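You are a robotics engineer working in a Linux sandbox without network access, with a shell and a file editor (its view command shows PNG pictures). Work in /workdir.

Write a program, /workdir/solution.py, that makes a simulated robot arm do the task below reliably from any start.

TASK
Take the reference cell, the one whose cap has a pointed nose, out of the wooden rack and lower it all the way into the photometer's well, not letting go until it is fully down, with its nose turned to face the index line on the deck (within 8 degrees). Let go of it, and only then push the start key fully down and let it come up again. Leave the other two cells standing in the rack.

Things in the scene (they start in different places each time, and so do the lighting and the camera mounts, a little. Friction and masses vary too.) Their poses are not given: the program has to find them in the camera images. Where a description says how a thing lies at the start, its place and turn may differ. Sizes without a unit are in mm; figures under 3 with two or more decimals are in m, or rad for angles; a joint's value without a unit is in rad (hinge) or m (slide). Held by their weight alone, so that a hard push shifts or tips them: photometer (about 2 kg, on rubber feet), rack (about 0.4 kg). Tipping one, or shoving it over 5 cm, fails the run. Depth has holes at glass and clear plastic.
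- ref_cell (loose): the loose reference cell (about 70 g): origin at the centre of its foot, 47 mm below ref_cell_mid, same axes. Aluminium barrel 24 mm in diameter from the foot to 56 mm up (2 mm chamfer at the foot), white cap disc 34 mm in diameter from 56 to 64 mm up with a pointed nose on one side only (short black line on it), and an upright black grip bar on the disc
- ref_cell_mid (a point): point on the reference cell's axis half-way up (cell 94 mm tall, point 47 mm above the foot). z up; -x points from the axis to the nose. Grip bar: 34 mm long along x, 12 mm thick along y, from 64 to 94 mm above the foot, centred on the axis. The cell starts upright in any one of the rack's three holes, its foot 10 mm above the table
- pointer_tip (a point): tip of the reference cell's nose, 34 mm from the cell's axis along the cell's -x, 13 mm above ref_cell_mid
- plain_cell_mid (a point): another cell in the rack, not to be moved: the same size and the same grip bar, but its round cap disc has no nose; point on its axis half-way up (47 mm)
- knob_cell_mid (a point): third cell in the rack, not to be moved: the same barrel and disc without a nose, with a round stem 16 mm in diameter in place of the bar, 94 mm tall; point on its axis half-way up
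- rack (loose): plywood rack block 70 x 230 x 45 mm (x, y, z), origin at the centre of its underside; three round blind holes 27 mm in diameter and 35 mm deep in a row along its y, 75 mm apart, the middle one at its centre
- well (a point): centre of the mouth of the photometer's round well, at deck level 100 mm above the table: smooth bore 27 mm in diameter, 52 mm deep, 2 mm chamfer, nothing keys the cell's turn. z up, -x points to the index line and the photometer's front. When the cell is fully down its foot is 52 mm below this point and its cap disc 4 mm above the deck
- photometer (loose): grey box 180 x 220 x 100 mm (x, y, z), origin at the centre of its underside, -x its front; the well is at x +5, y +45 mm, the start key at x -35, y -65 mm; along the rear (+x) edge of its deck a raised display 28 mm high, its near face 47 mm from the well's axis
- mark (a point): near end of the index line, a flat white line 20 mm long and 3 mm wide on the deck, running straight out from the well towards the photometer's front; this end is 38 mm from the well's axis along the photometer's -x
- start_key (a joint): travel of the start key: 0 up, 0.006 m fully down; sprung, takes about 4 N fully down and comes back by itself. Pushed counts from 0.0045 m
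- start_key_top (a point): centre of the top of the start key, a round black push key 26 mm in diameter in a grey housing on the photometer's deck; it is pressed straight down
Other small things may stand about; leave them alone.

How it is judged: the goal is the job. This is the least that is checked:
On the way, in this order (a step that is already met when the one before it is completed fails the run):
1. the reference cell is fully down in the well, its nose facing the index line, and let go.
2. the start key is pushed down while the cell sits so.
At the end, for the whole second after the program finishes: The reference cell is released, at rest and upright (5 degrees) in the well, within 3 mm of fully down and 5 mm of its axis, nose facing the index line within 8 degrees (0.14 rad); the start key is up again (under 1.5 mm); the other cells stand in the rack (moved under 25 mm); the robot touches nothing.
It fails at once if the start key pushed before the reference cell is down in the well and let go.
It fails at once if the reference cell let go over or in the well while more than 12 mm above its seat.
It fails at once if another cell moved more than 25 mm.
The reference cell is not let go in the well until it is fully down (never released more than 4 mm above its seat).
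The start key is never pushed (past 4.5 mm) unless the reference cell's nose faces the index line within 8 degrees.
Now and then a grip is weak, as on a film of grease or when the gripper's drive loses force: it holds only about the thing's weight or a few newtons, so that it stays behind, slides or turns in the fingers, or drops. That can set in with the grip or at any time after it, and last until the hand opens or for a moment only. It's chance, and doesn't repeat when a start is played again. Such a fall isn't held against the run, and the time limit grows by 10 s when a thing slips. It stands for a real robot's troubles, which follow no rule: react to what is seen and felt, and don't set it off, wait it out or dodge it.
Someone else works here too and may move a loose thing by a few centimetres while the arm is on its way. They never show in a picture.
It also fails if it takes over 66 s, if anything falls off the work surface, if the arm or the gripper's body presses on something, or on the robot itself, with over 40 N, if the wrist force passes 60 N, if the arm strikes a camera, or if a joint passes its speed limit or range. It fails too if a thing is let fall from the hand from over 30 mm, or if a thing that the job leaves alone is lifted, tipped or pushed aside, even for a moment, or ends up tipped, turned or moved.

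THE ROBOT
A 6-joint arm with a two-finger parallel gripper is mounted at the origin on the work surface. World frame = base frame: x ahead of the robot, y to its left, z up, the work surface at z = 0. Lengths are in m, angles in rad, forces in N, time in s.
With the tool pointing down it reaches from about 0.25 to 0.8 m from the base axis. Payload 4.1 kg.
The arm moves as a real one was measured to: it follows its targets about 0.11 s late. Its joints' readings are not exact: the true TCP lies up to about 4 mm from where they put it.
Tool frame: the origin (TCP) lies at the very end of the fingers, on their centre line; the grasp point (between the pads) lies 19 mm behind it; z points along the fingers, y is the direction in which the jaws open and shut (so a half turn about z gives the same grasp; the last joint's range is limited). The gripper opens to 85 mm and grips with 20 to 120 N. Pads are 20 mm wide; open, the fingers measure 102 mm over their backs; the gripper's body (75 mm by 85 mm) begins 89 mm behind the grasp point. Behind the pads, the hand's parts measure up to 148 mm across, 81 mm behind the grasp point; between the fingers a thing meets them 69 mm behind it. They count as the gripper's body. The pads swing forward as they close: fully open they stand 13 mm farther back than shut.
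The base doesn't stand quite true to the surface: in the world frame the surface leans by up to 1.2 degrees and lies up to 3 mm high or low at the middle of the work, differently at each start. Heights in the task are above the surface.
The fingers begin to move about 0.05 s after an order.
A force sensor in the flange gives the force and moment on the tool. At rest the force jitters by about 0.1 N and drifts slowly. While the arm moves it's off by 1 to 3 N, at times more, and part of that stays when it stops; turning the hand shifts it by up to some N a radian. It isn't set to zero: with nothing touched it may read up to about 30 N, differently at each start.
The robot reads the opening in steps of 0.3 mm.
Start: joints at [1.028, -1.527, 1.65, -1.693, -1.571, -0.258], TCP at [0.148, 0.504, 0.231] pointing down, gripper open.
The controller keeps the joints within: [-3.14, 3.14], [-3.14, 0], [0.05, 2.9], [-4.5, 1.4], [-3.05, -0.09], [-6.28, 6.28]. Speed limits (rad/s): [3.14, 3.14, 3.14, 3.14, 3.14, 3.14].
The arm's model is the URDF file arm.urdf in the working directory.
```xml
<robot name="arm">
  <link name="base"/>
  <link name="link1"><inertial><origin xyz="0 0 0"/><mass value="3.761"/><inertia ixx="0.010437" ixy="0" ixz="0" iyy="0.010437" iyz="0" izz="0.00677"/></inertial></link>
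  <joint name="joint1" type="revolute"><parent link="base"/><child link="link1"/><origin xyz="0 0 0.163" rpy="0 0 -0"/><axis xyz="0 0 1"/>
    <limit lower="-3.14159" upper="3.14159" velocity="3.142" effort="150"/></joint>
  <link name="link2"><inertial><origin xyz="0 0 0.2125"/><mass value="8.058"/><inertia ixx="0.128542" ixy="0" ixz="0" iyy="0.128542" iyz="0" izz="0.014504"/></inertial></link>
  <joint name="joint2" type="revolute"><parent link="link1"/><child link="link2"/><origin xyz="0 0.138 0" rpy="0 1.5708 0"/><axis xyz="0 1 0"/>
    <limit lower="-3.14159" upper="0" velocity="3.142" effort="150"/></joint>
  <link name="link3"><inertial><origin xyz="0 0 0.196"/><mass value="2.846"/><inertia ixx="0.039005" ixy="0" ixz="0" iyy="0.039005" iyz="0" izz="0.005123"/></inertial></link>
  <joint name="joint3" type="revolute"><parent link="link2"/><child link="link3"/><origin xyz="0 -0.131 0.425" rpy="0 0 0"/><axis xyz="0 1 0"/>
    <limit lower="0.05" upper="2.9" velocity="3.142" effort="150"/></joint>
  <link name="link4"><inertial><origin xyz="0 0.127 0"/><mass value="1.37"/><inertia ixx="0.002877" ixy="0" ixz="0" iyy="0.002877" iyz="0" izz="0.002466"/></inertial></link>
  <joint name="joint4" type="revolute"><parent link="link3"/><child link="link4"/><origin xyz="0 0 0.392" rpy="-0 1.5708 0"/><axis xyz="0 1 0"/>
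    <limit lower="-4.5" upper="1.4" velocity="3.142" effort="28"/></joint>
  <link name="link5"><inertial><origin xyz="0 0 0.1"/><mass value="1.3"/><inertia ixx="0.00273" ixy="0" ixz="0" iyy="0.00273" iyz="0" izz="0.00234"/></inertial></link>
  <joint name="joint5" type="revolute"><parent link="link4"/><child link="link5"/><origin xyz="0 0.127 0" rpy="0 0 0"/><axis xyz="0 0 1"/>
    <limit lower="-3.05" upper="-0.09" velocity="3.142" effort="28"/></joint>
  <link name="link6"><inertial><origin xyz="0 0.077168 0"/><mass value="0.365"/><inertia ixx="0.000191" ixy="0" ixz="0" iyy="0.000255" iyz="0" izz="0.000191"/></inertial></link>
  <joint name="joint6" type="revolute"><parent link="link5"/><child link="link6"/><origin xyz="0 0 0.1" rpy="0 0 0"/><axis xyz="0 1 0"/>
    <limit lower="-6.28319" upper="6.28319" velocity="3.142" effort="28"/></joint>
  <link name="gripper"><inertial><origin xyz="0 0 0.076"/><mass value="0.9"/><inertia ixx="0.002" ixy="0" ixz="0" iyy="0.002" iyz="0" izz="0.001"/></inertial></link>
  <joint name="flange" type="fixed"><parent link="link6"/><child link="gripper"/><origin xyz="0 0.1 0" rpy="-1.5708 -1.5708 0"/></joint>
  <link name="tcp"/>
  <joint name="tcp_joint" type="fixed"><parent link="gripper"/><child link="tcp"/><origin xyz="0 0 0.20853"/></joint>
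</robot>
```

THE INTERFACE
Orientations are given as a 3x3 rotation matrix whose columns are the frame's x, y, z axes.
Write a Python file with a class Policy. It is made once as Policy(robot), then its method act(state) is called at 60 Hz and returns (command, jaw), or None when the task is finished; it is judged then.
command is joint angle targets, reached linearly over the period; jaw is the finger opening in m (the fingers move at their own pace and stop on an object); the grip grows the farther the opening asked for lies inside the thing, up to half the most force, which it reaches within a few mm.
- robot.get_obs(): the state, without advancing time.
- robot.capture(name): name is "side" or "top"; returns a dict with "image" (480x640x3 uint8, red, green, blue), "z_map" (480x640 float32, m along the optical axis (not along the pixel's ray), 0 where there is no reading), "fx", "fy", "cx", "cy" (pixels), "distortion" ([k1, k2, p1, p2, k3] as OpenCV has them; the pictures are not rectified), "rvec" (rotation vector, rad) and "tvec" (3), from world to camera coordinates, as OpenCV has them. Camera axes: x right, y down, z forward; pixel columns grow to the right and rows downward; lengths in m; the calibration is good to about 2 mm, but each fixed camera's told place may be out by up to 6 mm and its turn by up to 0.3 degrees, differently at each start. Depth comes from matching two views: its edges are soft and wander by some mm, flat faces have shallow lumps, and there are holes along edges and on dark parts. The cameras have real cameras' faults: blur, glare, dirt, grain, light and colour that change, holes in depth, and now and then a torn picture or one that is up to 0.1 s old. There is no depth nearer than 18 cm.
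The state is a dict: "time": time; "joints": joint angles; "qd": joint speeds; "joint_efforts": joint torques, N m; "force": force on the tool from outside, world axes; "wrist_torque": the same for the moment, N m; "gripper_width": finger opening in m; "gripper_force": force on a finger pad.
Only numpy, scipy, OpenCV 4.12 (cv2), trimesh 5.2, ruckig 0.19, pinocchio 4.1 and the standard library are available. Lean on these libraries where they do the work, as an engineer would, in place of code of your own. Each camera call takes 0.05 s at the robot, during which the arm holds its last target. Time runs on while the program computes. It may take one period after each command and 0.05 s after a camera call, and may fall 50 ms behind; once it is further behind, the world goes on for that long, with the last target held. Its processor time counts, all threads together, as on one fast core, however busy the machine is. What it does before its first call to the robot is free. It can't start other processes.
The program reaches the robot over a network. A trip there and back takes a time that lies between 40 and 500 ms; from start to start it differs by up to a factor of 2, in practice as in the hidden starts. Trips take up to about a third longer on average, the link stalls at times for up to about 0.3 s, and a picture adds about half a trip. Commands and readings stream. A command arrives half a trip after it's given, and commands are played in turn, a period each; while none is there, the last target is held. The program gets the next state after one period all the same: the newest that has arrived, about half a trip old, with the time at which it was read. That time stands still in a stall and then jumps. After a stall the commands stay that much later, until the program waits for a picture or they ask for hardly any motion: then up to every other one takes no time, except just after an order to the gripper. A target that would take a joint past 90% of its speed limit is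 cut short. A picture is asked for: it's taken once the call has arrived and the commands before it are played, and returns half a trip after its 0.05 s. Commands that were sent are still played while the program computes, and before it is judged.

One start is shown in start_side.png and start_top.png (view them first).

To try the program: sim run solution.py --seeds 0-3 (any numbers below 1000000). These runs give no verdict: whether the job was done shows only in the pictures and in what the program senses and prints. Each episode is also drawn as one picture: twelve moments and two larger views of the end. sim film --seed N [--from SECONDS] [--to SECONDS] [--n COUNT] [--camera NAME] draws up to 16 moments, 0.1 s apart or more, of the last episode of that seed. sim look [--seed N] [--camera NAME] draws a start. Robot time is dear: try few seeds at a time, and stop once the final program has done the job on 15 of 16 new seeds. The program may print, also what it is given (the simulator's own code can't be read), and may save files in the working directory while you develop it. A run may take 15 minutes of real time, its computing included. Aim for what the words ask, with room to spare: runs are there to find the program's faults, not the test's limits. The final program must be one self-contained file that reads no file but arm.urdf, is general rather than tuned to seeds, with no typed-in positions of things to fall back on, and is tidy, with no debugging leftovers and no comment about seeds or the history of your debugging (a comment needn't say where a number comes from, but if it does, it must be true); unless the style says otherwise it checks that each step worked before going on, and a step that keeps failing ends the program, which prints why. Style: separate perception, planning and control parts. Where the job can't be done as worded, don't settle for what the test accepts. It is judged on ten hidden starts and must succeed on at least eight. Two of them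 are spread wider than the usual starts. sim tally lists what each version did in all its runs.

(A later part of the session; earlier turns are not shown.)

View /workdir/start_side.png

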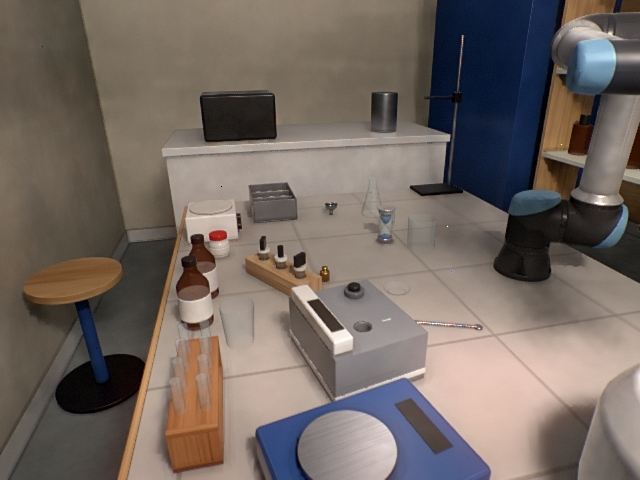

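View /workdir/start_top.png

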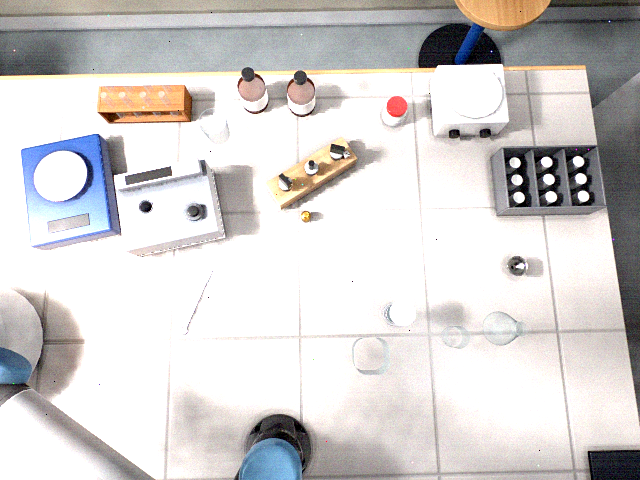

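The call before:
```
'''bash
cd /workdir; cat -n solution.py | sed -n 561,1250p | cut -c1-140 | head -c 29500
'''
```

```text
   561	    centres = rough + lattice(span(0.005, 0.00025), span(0.005, 0.00025), (0.0,))
   562	    contrast = np.linalg.norm(colours(centres, CAP_RADIUS + 0.001) - colours(centres, CAP_RADIUS - 0.001), axis=2)
   563	    best = np.argmax(np.sqrt(contrast).mean(1))
   564	    return centres[best] if np.percentile(contrast[best], 30) > 12 else rough
   565	
   566	
   567	def has_moved(before, after, thing, size, hand):
   568	    """Whether depth readings on and beside a box-shaped thing have changed, the hand aside."""
   569	    half = np.array(size[:2]) / 2 + 0.03
   570	    box = transform(thing, lattice((-half[0], half[0]), (-half[1], half[1]), (0.0, DISPLAY_TOP)))
   571	    left, top, width, height = cv2.boundingRect(before.pixels_around(box, 0).astype(np.int32))
   572	    region = np.s_[top:top + height, left:left + width]
   573	
   574	    def near(view):
   575	        local = np.abs(transform(np.linalg.inv(thing), view.points[region]))
   576	        return (local[..., :2] < half).all(-1) & (local[..., 2] < DISPLAY_TOP + 0.005)
   577	
   578	    farther = after.depth[region] - before.depth[region]
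   579	    off_hand = np.linalg.norm(after.points[region][..., :2] - hand[:2, 3], axis=-1) > 0.08
   580	    changed = ((farther > 0.015) & near(before)) | ((farther < -0.015) & near(after) & off_hand)
   581	    count = cv2.morphologyEx(changed.astype(np.uint8), cv2.MORPH_OPEN, np.ones((3, 3))).sum()
   582	    return count > 40
   583	
   584	
   585	# ----------------------------------------------------------------------------------------------
   586	# Planning
   587	# ----------------------------------------------------------------------------------------------
   588	POINT_DOWN = pose(roll=np.pi)
   589	GRIP_HEIGHT = DISC_TOP + 0.005          # of the finger tips above the cell's foot
   590	TRAVEL_HEIGHT = DISPLAY_TOP + GRIP_HEIGHT + 0.030
   591	JAW_OPEN = 0.036
   592	
   593	
   594	def raised(matrix, height):
   595	    return pose(z=height) @ matrix
   596	
   597	
   598	def at_height(matrix, height):
   599	    return raised(matrix, height - matrix[2, 3])
   600	
   601	
   602	class Kinematics:
   603	    def __init__(self):
   604	        self.model = pin.buildModelFromUrdf("arm.urdf")
   605	        self.data = self.model.createData()
   606	        self.tcp = self.model.getFrameId("tcp")
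   607	
   608	    def forward(self, joints):
   609	        pin.framesForwardKinematics(self.model, self.data, np.asarray(joints, float))
   610	        return self.data.oMf[self.tcp].homogeneous.copy()
   611	
   612	    def inverse(self, target, joints):
   613	        """The joint angles for a tool pose, on the same branch as `joints`."""
   614	        joints = np.array(joints, float)
   615	        for _ in range(40):
   616	            now = self.forward(joints)
   617	            error = np.r_[target[:3, 3] - now[:3, 3], pin.log3(target[:3, :3] @ now[:3, :3].T)]
   618	            if np.abs(error).max() < 1e-6:
   619	                if (joints < self.model.lowerPositionLimit + 0.03).any() or (
   620	                        joints > self.model.upperPositionLimit - 0.03).any():
   621	                    break
   622	                return joints
   623	            jacobian = pin.computeFrameJacobian(self.model, self.data, joints, self.tcp, pin.LOCAL_WORLD_ALIGNED)
   624	            step = np.linalg.solve(jacobian, error)
   625	            joints += step * min(1.0, 0.4 / np.abs(step).max())
   626	        raise Failure("a pose is out of the arm's reach")
   627	
   628	    def cap(self, joints):
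   629	        self.forward(joints)
   630	        return transform(self.data.oMi[5].homogeneous, CAP_CENTRE)
   631	
   632	    def skeleton(self, joints):
   633	        """Points along the arm's links."""
   634	        tool = self.forward(joints)
   635	        frames = [self.data.oMi[index].homogeneous for index in range(2, 7)]
   636	        corners = [frames[0][:3, 3], transform(frames[0], (0, 0, 0.425))]
   637	        corners += [frame[:3, 3] for frame in frames[1:]] + [tool[:3, 3]]
   638	        return np.vstack([np.linspace(a, b, 10) for a, b in zip(corners, corners[1:])])
   639	
   640	
   641	class HandEye:
   642	    """Maps the top camera's bench frame to the frame of the arm's joint readings.
   643	
   644	    A small shift, turn and change of scale about the camera is fitted to sightings of the cap.
   645	    """
   646	
   647	    PRIOR = np.array([0.005] * 3 + [0.002] * 3 + [0.008])
   648	    NOISE = 0.001
   649	
   650	    def __init__(self, camera):
   651	        self.bench = camera.bench_in_world
   652	        self.pivot = transform(self.bench, camera.position)
   653	        self.correction = np.eye(4)
   654	        self.rows, self.gaps = [], []
   655	
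   656	    def add(self, seen_on_bench, by_joints):
   657	        seen = transform(self.bench, seen_on_bench)
   658	        arm = seen - self.pivot
   659	        self.rows.append(np.c_[np.eye(3), -pin.skew(arm), arm * (1, 1, 0)])
   660	        self.gaps.append(by_joints - seen)
   661	        design = np.vstack([np.vstack(self.rows) / self.NOISE, np.diag(1 / self.PRIOR)])
   662	        fit = np.linalg.lstsq(design, np.r_[np.hstack(self.gaps) / self.NOISE, np.zeros(7)], rcond=None)[0]
   663	        self.correction[:3, :3] = pin.exp3(fit[3:6]) * (1 + fit[6], 1 + fit[6], 1)
   664	        self.correction[:3, 3] = self.pivot + fit[:3] - self.correction[:3, :3] @ self.pivot
   665	
   666	    @staticmethod
   667	    def _rigid(matrix):
   668	        matrix[:3, :3] = Rotation.from_matrix(matrix[:3, :3]).as_matrix()
   669	        return matrix
   670	
   671	    def to_arm(self, on_bench):
   672	        return self._rigid(self.correction @ self.bench @ on_bench)
   673	
   674	    def to_bench(self, by_joints):
   675	        return self._rigid(np.linalg.inv(self.correction @ self.bench) @ by_joints)
   676	
   677	
   678	def between(start, goal, share):
   679	    """The pose part of the way along the straight move between two poses."""
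   680	    step = pose(*(start[:3, 3] + share * (goal[:3, 3] - start[:3, 3])))
   681	    step[:3, :3] = pin.exp3(share * pin.log3(goal[:3, :3] @ start[:3, :3].T)) @ start[:3, :3]
   682	    return step
   683	
   684	
   685	def path_length(start, goal):
   686	    """Length of a straight move, in which a turn by a radian counts as 0.25 m."""
   687	    turn = np.linalg.norm(pin.log3(goal[:3, :3] @ start[:3, :3].T))
   688	    return max(np.linalg.norm(goal[:3, 3] - start[:3, 3]), 0.25 * turn, 1e-6)
   689	
   690	
   691	def straight_path(start, goal, speed, acceleration):
   692	    """Tool poses, one a period, along a jerk-limited straight move."""
   693	    length = path_length(start, goal)
   694	    limits = ruckig.InputParameter(1)
   695	    limits.target_position = [length]
   696	    limits.max_velocity, limits.max_acceleration, limits.max_jerk = [speed], [acceleration], [8 * acceleration]
   697	    profile = ruckig.Trajectory(1)
   698	    ruckig.Ruckig(1).calculate(limits, profile)
   699	    for tick in range(1, int(profile.duration / PERIOD) + 2):
   700	        yield between(start, goal, profile.at_time(min(tick * PERIOD, profile.duration))[0][0] / length)
   701	
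   702	
   703	def nearest_half_turn(tool, present):
   704	    """Of the two equal grasps, the one that needs less turning from the present tool pose."""
   705	    return tool if tool[:3, 0] @ present[:3, 0] >= 0 else tool @ pose(yaw=np.pi)
   706	
   707	
   708	class RightingPlanner:
   709	    """Plans how to stand a lying cell up: grip its barrel aslant, swing the hand over, set it down."""
   710	
   711	    JAW = 0.044
   712	    BARREL_GRIP = 0.026                 # from the foot
   713	    HAND = np.vstack([
   714	        lattice((-0.01, 0.01), (-0.031, -0.022, 0.022, 0.031), (-0.045, -0.03, -0.015)),
   715	        lattice(span(0.02, 0.02), span(0.06, 0.015), (-0.095, -0.075, -0.055)),
   716	        ring(0.046, np.arange(-0.23, -0.10, 0.02), count=12)])
   717	
   718	    def __init__(self, kinematics, hand_eye, heights):
   719	        self.kinematics, self.hand_eye, self.obstacles = kinematics, hand_eye, heights.obstacles()
   720	
   721	    def plan(self, cell, photometer, joints):
   722	        """The tool poses at which to grip the cell and at which it stands."""
   723	        axis = cell[:3, 2]
   724	        level = pose(*cell[:3, 3], np.arctan2(axis[1], axis[0]), np.arccos(axis[2]))
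   725	        stands = [pose(*spot, turn) for spot in self._free_spots(cell, photometer)
   726	                  for turn in yaw_of(level @ pose(pitch=-np.pi / 2)) + span(np.pi / 2, np.pi / 6)]
   727	        options = []
   728	        for lean, half_turn in lattice(np.radians((45, 55, 65, 75)), (0.0, np.pi)):
   729	            grip = pose(z=self.BARREL_GRIP, pitch=-lean) @ POINT_DOWN @ pose(z=0.006, yaw=half_turn)
   730	            grasp = level @ grip
   731	            at_grasp = self._reach(joints, grasp) if self._clear(grasp) else None
   732	            if at_grasp is None:
   733	                continue
   734	            options += [(np.abs(at_grasp - joints).max() + 2 * lean + 3 * np.linalg.norm((stand - cell)[:3, 3])
   735	                         + np.linalg.norm(pin.log3(stand[:3, :3].T @ level[:3, :3])), at_grasp, grasp, stand @ grip)
   736	                        for stand in stands if self._clear(stand @ grip, 0.01)]
   737	        for _, at_grasp, grasp, release in sorted(options, key=lambda option: option[0])[:150]:
   738	            if self._reach(at_grasp, release) is not None:
   739	                return grasp, release
   740	        raise Failure("there is no room to stand the cell up")
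   741	
   742	    def _free_spots(self, cell, photometer):
   743	        """Level places on the deck or the bench with room for the cell and a hand from above."""
   744	        on_deck = transform(photometer, [(-0.06, -0.005, DECK), (0.0, -0.012, DECK)])
   745	        on_bench = cell[:3, 3] * (1, 1, 0) + lattice(span(0.18, 0.045), span(0.18, 0.045), (0.0,))
   746	        for spot in np.vstack([on_deck, on_bench]):
   747	            level = self.obstacles.at(*(spot + np.vstack([ring(0.01, (0,)), ring(0.022, (0,))]))[:, :2].T)
   748	            around = self.obstacles.at(*(spot + np.vstack([ring(0.04, (0,)), ring(0.06, (0,))]))[:, :2].T)
   749	            if np.abs(level - spot[2]).max() < 0.006 and around.max() < spot[2] + 0.05:
   750	                yield spot
   751	
   752	    def _clear(self, tool, margin=0.0):
   753	        x, y, z = transform(tool, self.HAND).T
   754	        return bool((z > self.obstacles.at(x, y) + margin).all())
   755	
   756	    def _reach(self, joints, goal):
   757	        """Joints at a goal approached from above, or None if the arm cannot get there safely."""
   758	        start = at_height(self.hand_eye.to_bench(self.kinematics.forward(joints)), TRAVEL_HEIGHT)
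   759	        path = [between(start, at_height(goal, TRAVEL_HEIGHT), share) for share in np.linspace(0, 1, 6)]
   760	        for tool in path + [goal]:
   761	            try:
   762	                joints = self.kinematics.inverse(self.hand_eye.to_arm(tool), joints)
   763	            except Failure:
   764	                return None
   765	            links = self.kinematics.skeleton(joints)
   766	            x, y, z = links[20:-10].T
   767	            gap = np.linalg.norm(links[-10:, None] - np.vstack([links[:10], links[20:30]]), axis=2).min()
   768	            if (gap < 0.115 or np.sin(-joints[4]) < 0.45 or not 0.5 < joints[2] < 2.6
   769	                    or (z < self.obstacles.at(x, y) + 0.08).any()):
   770	                return None
   771	        return joints
   772	
   773	
   774	class MouthSearch:
   775	    """Belief about where the well lies, from the depths at which the cell's foot was stopped.
   776	
   777	    The two chamfers form a cone, so the foot goes the deeper the nearer it is to the axis.
   778	    """
   779	
   780	    CLEARANCE, CHAMFERS, STEP = WELL_RADIUS - BARREL_RADIUS, 0.003, 0.0005
   781	
   782	    def __init__(self):
   783	        self.axis = span(0.009, self.STEP)
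   784	        self.places = lattice(self.axis, self.axis)
   785	        self.height_errors = span(0.006, self.STEP)
   786	        self.belief = np.outer(np.exp(-0.5 * (self.places ** 2).sum(1) / 0.002 ** 2),
   787	                               np.exp(-0.5 * (self.height_errors / 0.0015) ** 2) + 0.02)
   788	
   789	    def stopped_at(self, offset):
   790	        miss = np.linalg.norm(self.places - offset[:2], axis=1)
   791	        depth = np.clip(self.CLEARANCE + self.CHAMFERS - miss, 0.0, self.CHAMFERS)
   792	        surprise = (offset[2] + depth[:, None] - self.height_errors) / 0.0005
   793	        self.belief *= (np.exp(-0.5 * surprise ** 2) + 0.02) * np.where(miss > self.CLEARANCE, 1.0, 0.01)[:, None]
   794	
   795	    def best_guess(self):
   796	        chance = self.belief.sum(1).reshape(len(self.axis), -1)
   797	        return self.places[np.argmax(cv2.GaussianBlur(chance, (0, 0), 0.001 / self.STEP))]
   798	
   799	
   800	# ----------------------------------------------------------------------------------------------
   801	# Control. The motions are generators that yield one (joints, jaw) command a period.
   802	# ----------------------------------------------------------------------------------------------
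   803	PERIOD = 1 / 60
   804	LEVER = 0.28                            # from the force sensor to the held cell's foot
   805	STIFFNESS = 9000.0                      # N/m, a little under the arm's when pressing down
   806	JOINT_SPEED = 2.2
   807	WEAK_GRIP = 15.0                        # N on a pad; a sound grip gives about 60
   808	GIVE = 0.0008                           # m/s of sideways yielding per N
   809	
   810	
   811	class Arm:
   812	    def __init__(self, kinematics, state):
   813	        self.kinematics = kinematics
   814	        self.state = state
   815	        self.joints = np.array(state["joints"], float)
   816	        self.target = kinematics.forward(self.joints)
   817	        self.jaw = JAW_OPEN
   818	        self.forces = deque([np.r_[state["force"], state["wrist_torque"]]], maxlen=10)
   819	        self.zero = self.forces[0]
   820	
   821	    def sense(self, state):
   822	        if state["time"] > self.state["time"]:
   823	            self.forces.append(np.r_[state["force"], state["wrist_torque"]])
   824	        self.state = state
   825	
   826	    @property
   827	    def tool(self):
   828	        return self.kinematics.forward(self.state["joints"])
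   829	
   830	    @property
   831	    def force(self):
   832	        """Force on a hand that points down. The moment gives its sideways part most cleanly."""
   833	        _, _, up, about_x, about_y, _ = np.mean(list(self.forces)[-2:], axis=0) - self.zero
   834	        return np.array([-about_y / LEVER, about_x / LEVER, up])
   835	
   836	    def tare(self):
   837	        self.zero = np.mean(self.forces, axis=0)
   838	
   839	    def command(self, target):
   840	        self.joints = self.kinematics.inverse(target, self.joints)
   841	        self.target = target
   842	        return self.joints, self.jaw
   843	
   844	    def wait(self, seconds):
   845	        """Hold still for some time, and until the readings have caught up with a stalled link."""
   846	        for _ in range(3):
   847	            yield self.joints, self.jaw
   848	        until = self.state["time"] + seconds - 3 * PERIOD
   849	        ticks = round(seconds / PERIOD) - 3
   850	        while ticks > 0 or self.state["time"] < until:
   851	            ticks -= 1
   852	            yield self.joints, self.jaw
   853	
   854	    def settle(self):
   855	        until = self.state["time"] + 1.5
   856	        while self.state["time"] < until and (np.abs(self.state["joints"] - self.joints).max() > 0.0006
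   857	                                              or np.abs(self.state["qd"]).max() > 0.01):
   858	            yield self.joints, self.jaw
   859	
   860	    def move(self, goal, speed=0.55, acceleration=1.4):
   861	        """Move straight, more slowly where a joint would turn too fast."""
   862	        joints = [self.joints]
   863	        for share in np.arange(1, 9) / 8:
   864	            joints.append(self.kinematics.inverse(between(self.target, goal, share), joints[-1]))
   865	        steepest = 8 * np.abs(np.diff(joints, axis=0)).max() / path_length(self.target, goal)
   866	        speed = min(speed, JOINT_SPEED / max(steepest, 1.0))
   867	        for step in straight_path(self.target, goal, speed, acceleration):
   868	            yield self.command(step)
   869	
   870	    def set_jaw(self, opening):
   871	        """Open or close the fingers and wait until they have arrived or bear on something."""
   872	        self.jaw = opening
   873	        for _ in range(30):
   874	            width = self.state["gripper_width"]
   875	            yield from self.wait(0.07)
   876	            bearing = opening < width and self.state["gripper_force"] > 0.5
   877	            still = abs(self.state["gripper_width"] - width) < 0.0002
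   878	            if still and (bearing or abs(width - opening) < 0.002):
   879	                return
   880	
   881	    def lower(self, distance, speed, limit, give=0.0):
   882	        """Go down until pushed back with `limit` N, giving way sideways at `give` m/s per N.
   883	
   884	        Returns the tool pose at which that happened, or None. The target never runs far ahead
   885	        of the readings, which bounds the force whatever the link's delay.
   886	        """
   887	        floor = self.target[2, 3] - distance
   888	        lead = 0.0003 + 0.2 * speed
   889	        deadline = self.state["time"] + 3 * distance / speed + 1.5
   890	        while self.tool[2, 3] > floor + 0.0005:
   891	            force = self.force
   892	            if force[2] > limit:
   893	                stop = self.tool
   894	                yield self.command(stop)
   895	                return stop
   896	            if self.state["time"] > deadline:
   897	                raise Failure("the arm does not follow its targets")
   898	            size = np.linalg.norm(force[:2])
   899	            shift = give * PERIOD * force[:2] * np.clip(size - 0.5, 0.0, 3.0) / max(size, 1e-6)
   900	            drop = np.clip(self.target[2, 3] - max(floor - limit / STIFFNESS, self.tool[2, 3] - lead), 0.0, speed * PERIOD)
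   901	            yield self.command(pose(*shift, -drop) @ self.target)
   902	        return None
   903	
   904	
   905	# ----------------------------------------------------------------------------------------------
   906	# The task
   907	# ----------------------------------------------------------------------------------------------
   908	class Job:
   909	    """The steps of the job. Poses are in the top camera's bench frame unless named otherwise."""
   910	
   911	    ATTEMPTS = 5
   912	
   913	    def __init__(self, robot, kinematics, arm):
   914	        self.robot, self.kinematics, self.arm = robot, kinematics, arm
   915	        self.home = arm.target          # in the arm's frame; clear of both cameras' views
   916	        self.cameras = {}
   917	        self.hand_eye = None
   918	        self.top = self.side = self.heights = None
   919	        self.photometer = self.photometer_from_side = self.rack = None
   920	        self.grip = None
   921	        self.before_pick = None
   922	
   923	    def run(self):
   924	        yield from self.persist(self.place_cell, "placing the cell")
   925	        yield from self.persist(self.press_key, "pushing the start key")
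   926	
   927	    def persist(self, step, name):
   928	        for _ in range(self.ATTEMPTS):
   929	            try:
   930	                return (yield from step())
   931	            except Failure as failure:
   932	                print(f"{self.arm.state['time']:.1f} s: {name}: {failure}")
   933	                yield from self.withdraw()
   934	        raise Failure(f"{name} failed {self.ATTEMPTS} times")
   935	
   936	    # Looking
   937	
   938	    def look(self, name, pictures=3):
   939	        shots = [self.robot.capture(name) for _ in range(pictures)]
   940	        if name not in self.cameras:
   941	            self.cameras[name] = Camera(shots[0])
   942	        return View(self.cameras[name], shots)
   943	
   944	    def survey(self):
   945	        """Find the photometer in both cameras, with the arm out of their way."""
   946	        if self.hand_eye is not None:
   947	            yield from self.arm.move(self.home)
   948	            yield from self.arm.settle()
   949	        self.top, self.side = self.look("top"), self.look("side")
   950	        self.hand_eye = self.hand_eye or HandEye(self.top.camera)
   951	        self.heights = HeightMap(self.top.cloud())
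   952	        self.photometer = find_photometer(self.top, self.heights)
   953	        self.photometer_from_side = find_photometer(self.side, HeightMap(self.side.cloud()), self.photometer)
   954	
   955	    def follow_photometer(self, side):
   956	        """Whether the photometer has been moved; if so, its pose is brought up to date."""
   957	        found = find_photometer(side, HeightMap(side.cloud()), self.photometer_from_side)
   958	        motion = np.linalg.inv(self.photometer_from_side) @ found
   959	        if np.linalg.norm(motion[:3, 3]) < 0.003 and abs(yaw_of(motion)) < 0.03:
   960	            return False
   961	        print(f"{self.arm.state['time']:.1f} s: the photometer has been moved")
   962	        self.photometer, self.photometer_from_side = self.photometer @ motion, found
   963	        return True
   964	
   965	    def seen_from_side(self, on_bench):
   966	        return self.photometer_from_side @ np.linalg.inv(self.photometer) @ on_bench
   967	
   968	    def sight_cap(self, top):
   969	        cap = self.kinematics.cap(self.arm.state["joints"])
   970	        seen = find_wrist_cap(top, self.hand_eye.to_bench(pose(*cap))[:3, 3])
   971	        if seen is not None:
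   972	            self.hand_eye.add(seen, cap)
   973	
   974	    def calibrate_near_well(self):
   975	        """Show the wrist cap to the top camera as near above the well as it can be seen."""
   976	        camera = self.cameras["top"]
   977	        well = transform(self.photometer, (*WELL, TRAVEL_HEIGHT + CAP_BEHIND_TCP))
   978	        while not camera.sees(well + ring(CAP_RADIUS + 0.03, (0.0,))):
   979	            well[:2] += 0.05 * (camera.position[:2] - well[:2])
   980	        yield from self.go(pose(*well[:2], TRAVEL_HEIGHT, yaw_of(self.here)) @ POINT_DOWN)
   981	        yield from self.arm.settle()
   982	        self.sight_cap(self.look("top"))
   983	
   984	    def find_cell(self):
   985	        """The reference cell's pose, and the pose and size of what it rests in or on."""
   986	        self.rack = find_rack(self.heights)
   987	        if self.before_pick is not None:
   988	            rough = standing_near(self.heights, transform(self.photometer, (*WELL, SEAT)))
   989	            if rough is not None and self.heights.at(*rough[:2, 3:]) > DISPLAY_TOP:
   990	                cell, _ = fit_lone_standing(self.top, self.photometer @ pose(*WELL, SEAT), DECK)
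   991	                return cell, (self.photometer, PHOTOMETER_SIZE)
   992	        holes = [transform(self.rack, (0, y, RACK_FLOOR)) for y in RACK_HOLES]
   993	        evidence, cell = max((inspect_hole(self.top, self.heights, hole) for hole in holes), key=lambda item: item[0])
   994	        if self.before_pick is None or all(standing_near(self.heights, hole) is not None for hole in holes):
   995	            if evidence < 0.35:
   996	                raise Failure("the reference cell was not made out in the rack")
   997	            return cell, (self.rack, RACK_SIZE)
   998	        cloud, photometer = self.before_pick
   999	        local = transform(np.linalg.inv(photometer), cloud)
  1000	        on_photometer = (np.abs(local[:, :2]) < np.array(PHOTOMETER_SIZE[:2]) / 2 + 0.01).all(1)
  1001	        before = HeightMap(np.where(on_photometer[:, None], transform(self.photometer, local), cloud))
  1002	        route = np.linspace(self.rack[:2, 3], transform(self.photometer, (*WELL, DECK))[:2], 10)
  1003	        return find_stray_cell(self.top, self.heights, before, route), (self.photometer, PHOTOMETER_SIZE)
  1004	
  1005	    # Moving
  1006	
  1007	    @property
  1008	    def here(self):
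  1009	        return self.hand_eye.to_bench(self.arm.tool)
  1010	
  1011	    @property
  1012	    def holding(self):
  1013	        return self.grip is not None and self.arm.state["gripper_width"] > BAR_THICKNESS / 3
  1014	
  1015	    def go(self, goal, *limits):
  1016	        yield from self.arm.move(self.hand_eye.to_arm(goal), *limits)
  1017	
  1018	    def get_ready_to_feel(self):
  1019	        yield from self.arm.settle()
  1020	        yield from self.arm.wait(0.12)
  1021	        self.arm.tare()
  1022	
  1023	    def withdraw(self):
  1024	        if not self.holding:
  1025	            self.grip = None
  1026	            yield from self.arm.set_jaw(max(JAW_OPEN, self.arm.jaw, self.arm.state["gripper_width"] + 0.01))
  1027	        if self.hand_eye is not None:
  1028	            yield from self.rise()
  1029	
  1030	    def rise(self):
  1031	        """Straight up to the travel height, gently at first."""
  1032	        start = self.hand_eye.to_bench(self.arm.target)
  1033	        if start[2, 3] < TRAVEL_HEIGHT - 0.06:
  1034	            yield from self.go(raised(start, 0.045), 0.1, 0.5)
  1035	        yield from self.go(at_height(start, TRAVEL_HEIGHT), 0.3, 1.0)
  1036	
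  1037	    def take_hold(self):
  1038	        """Close the fingers, and once more if the grip feels weak."""
  1039	        opening = self.arm.jaw
  1040	        yield from self.arm.set_jaw(0.0)
  1041	        if self.arm.state["gripper_force"] < WEAK_GRIP:
  1042	            yield from self.arm.set_jaw(opening)
  1043	            yield from self.arm.set_jaw(0.0)
  1044	
  1045	    def check_hold(self):
  1046	        if not self.holding:
  1047	            raise Failure("the cell has slipped out of the fingers")
  1048	
  1049	    # The steps
  1050	
  1051	    def place_cell(self):
  1052	        yield from self.survey()
  1053	        if not self.holding:
  1054	            cell, support = self.find_cell()
  1055	            if cell[2, 2] < 0.5:
  1056	                yield from self.stand_up(cell)
  1057	                yield from self.survey()
  1058	                cell, support = self.find_cell()
  1059	                if cell[2, 2] < 0.5:
  1060	                    raise Failure("the cell did not stay standing")
  1061	            if not self.hand_eye.rows:
  1062	                yield from self.calibrate_near_well()
  1063	            yield from self.pick(cell, support)
  1064	        yield from self.enter_well()
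  1065	        yield from self.seat_and_release()
  1066	
  1067	    def stand_up(self, cell):
  1068	        planner = RightingPlanner(self.kinematics, self.hand_eye, self.heights)
  1069	        grasp, release = planner.plan(cell, self.photometer, self.arm.joints)
  1070	        self.arm.jaw = planner.JAW
  1071	        yield from self.go(at_height(grasp, TRAVEL_HEIGHT), 0.3)
  1072	        yield from self.go(raised(grasp, 0.024), 0.25)
  1073	        yield from self.get_ready_to_feel()
  1074	        stop = yield from self.arm.lower(0.024, 0.014, 4.0)
  1075	        if stop is not None:
  1076	            if self.here[2, 3] > grasp[2, 3] + 0.008:
  1077	                raise Failure("the fingers met something beside the lying cell")
  1078	            yield from self.arm.move(raised(stop, 0.002))
  1079	        yield from self.take_hold()
  1080	        self.check_barrel_held()
  1081	        yield from self.go(at_height(grasp, TRAVEL_HEIGHT), 0.3, 0.8)
  1082	        yield from self.go(at_height(release, TRAVEL_HEIGHT), 0.25)
  1083	        yield from self.go(raised(release, 0.012), 0.25, 0.8)
  1084	        yield from self.get_ready_to_feel()
  1085	        self.check_barrel_held()
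  1086	        yield from self.arm.lower(0.024, 0.01, 3.0)
  1087	        yield from self.arm.set_jaw(planner.JAW + 0.01)
  1088	        yield from self.go(self.here @ pose(z=-0.08), 0.2)
  1089	        upright = pose(*self.here[:2, 3], TRAVEL_HEIGHT + 0.02, yaw_of(self.here)) @ POINT_DOWN
  1090	        yield from self.go(at_height(self.here, upright[2, 3]))
  1091	        yield from self.go(upright, 0.3)
  1092	
  1093	    def check_barrel_held(self):
  1094	        if abs(self.arm.state["gripper_width"] - 2 * BARREL_RADIUS) > 0.007:
  1095	            raise Failure("the barrel is not between the fingers")
  1096	
  1097	    def pick(self, cell, support):
  1098	        def check_unmoved():
  1099	            for name, before in (("top", self.top), ("side", self.side)):
  1100	                if all(has_moved(before, self.look(name, 1), *support, self.here) for _ in range(2)):
  1101	                    raise Failure("something has been moved near the cell")
  1102	
  1103	        grasp = nearest_half_turn(cell @ pose(z=GRIP_HEIGHT) @ POINT_DOWN, self.here)
  1104	        bar = CELL_HEIGHT - GRIP_HEIGHT
  1105	        self.arm.jaw = JAW_OPEN
  1106	        yield from self.go(at_height(grasp, TRAVEL_HEIGHT))
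  1107	        yield from self.go(raised(grasp, bar +
```

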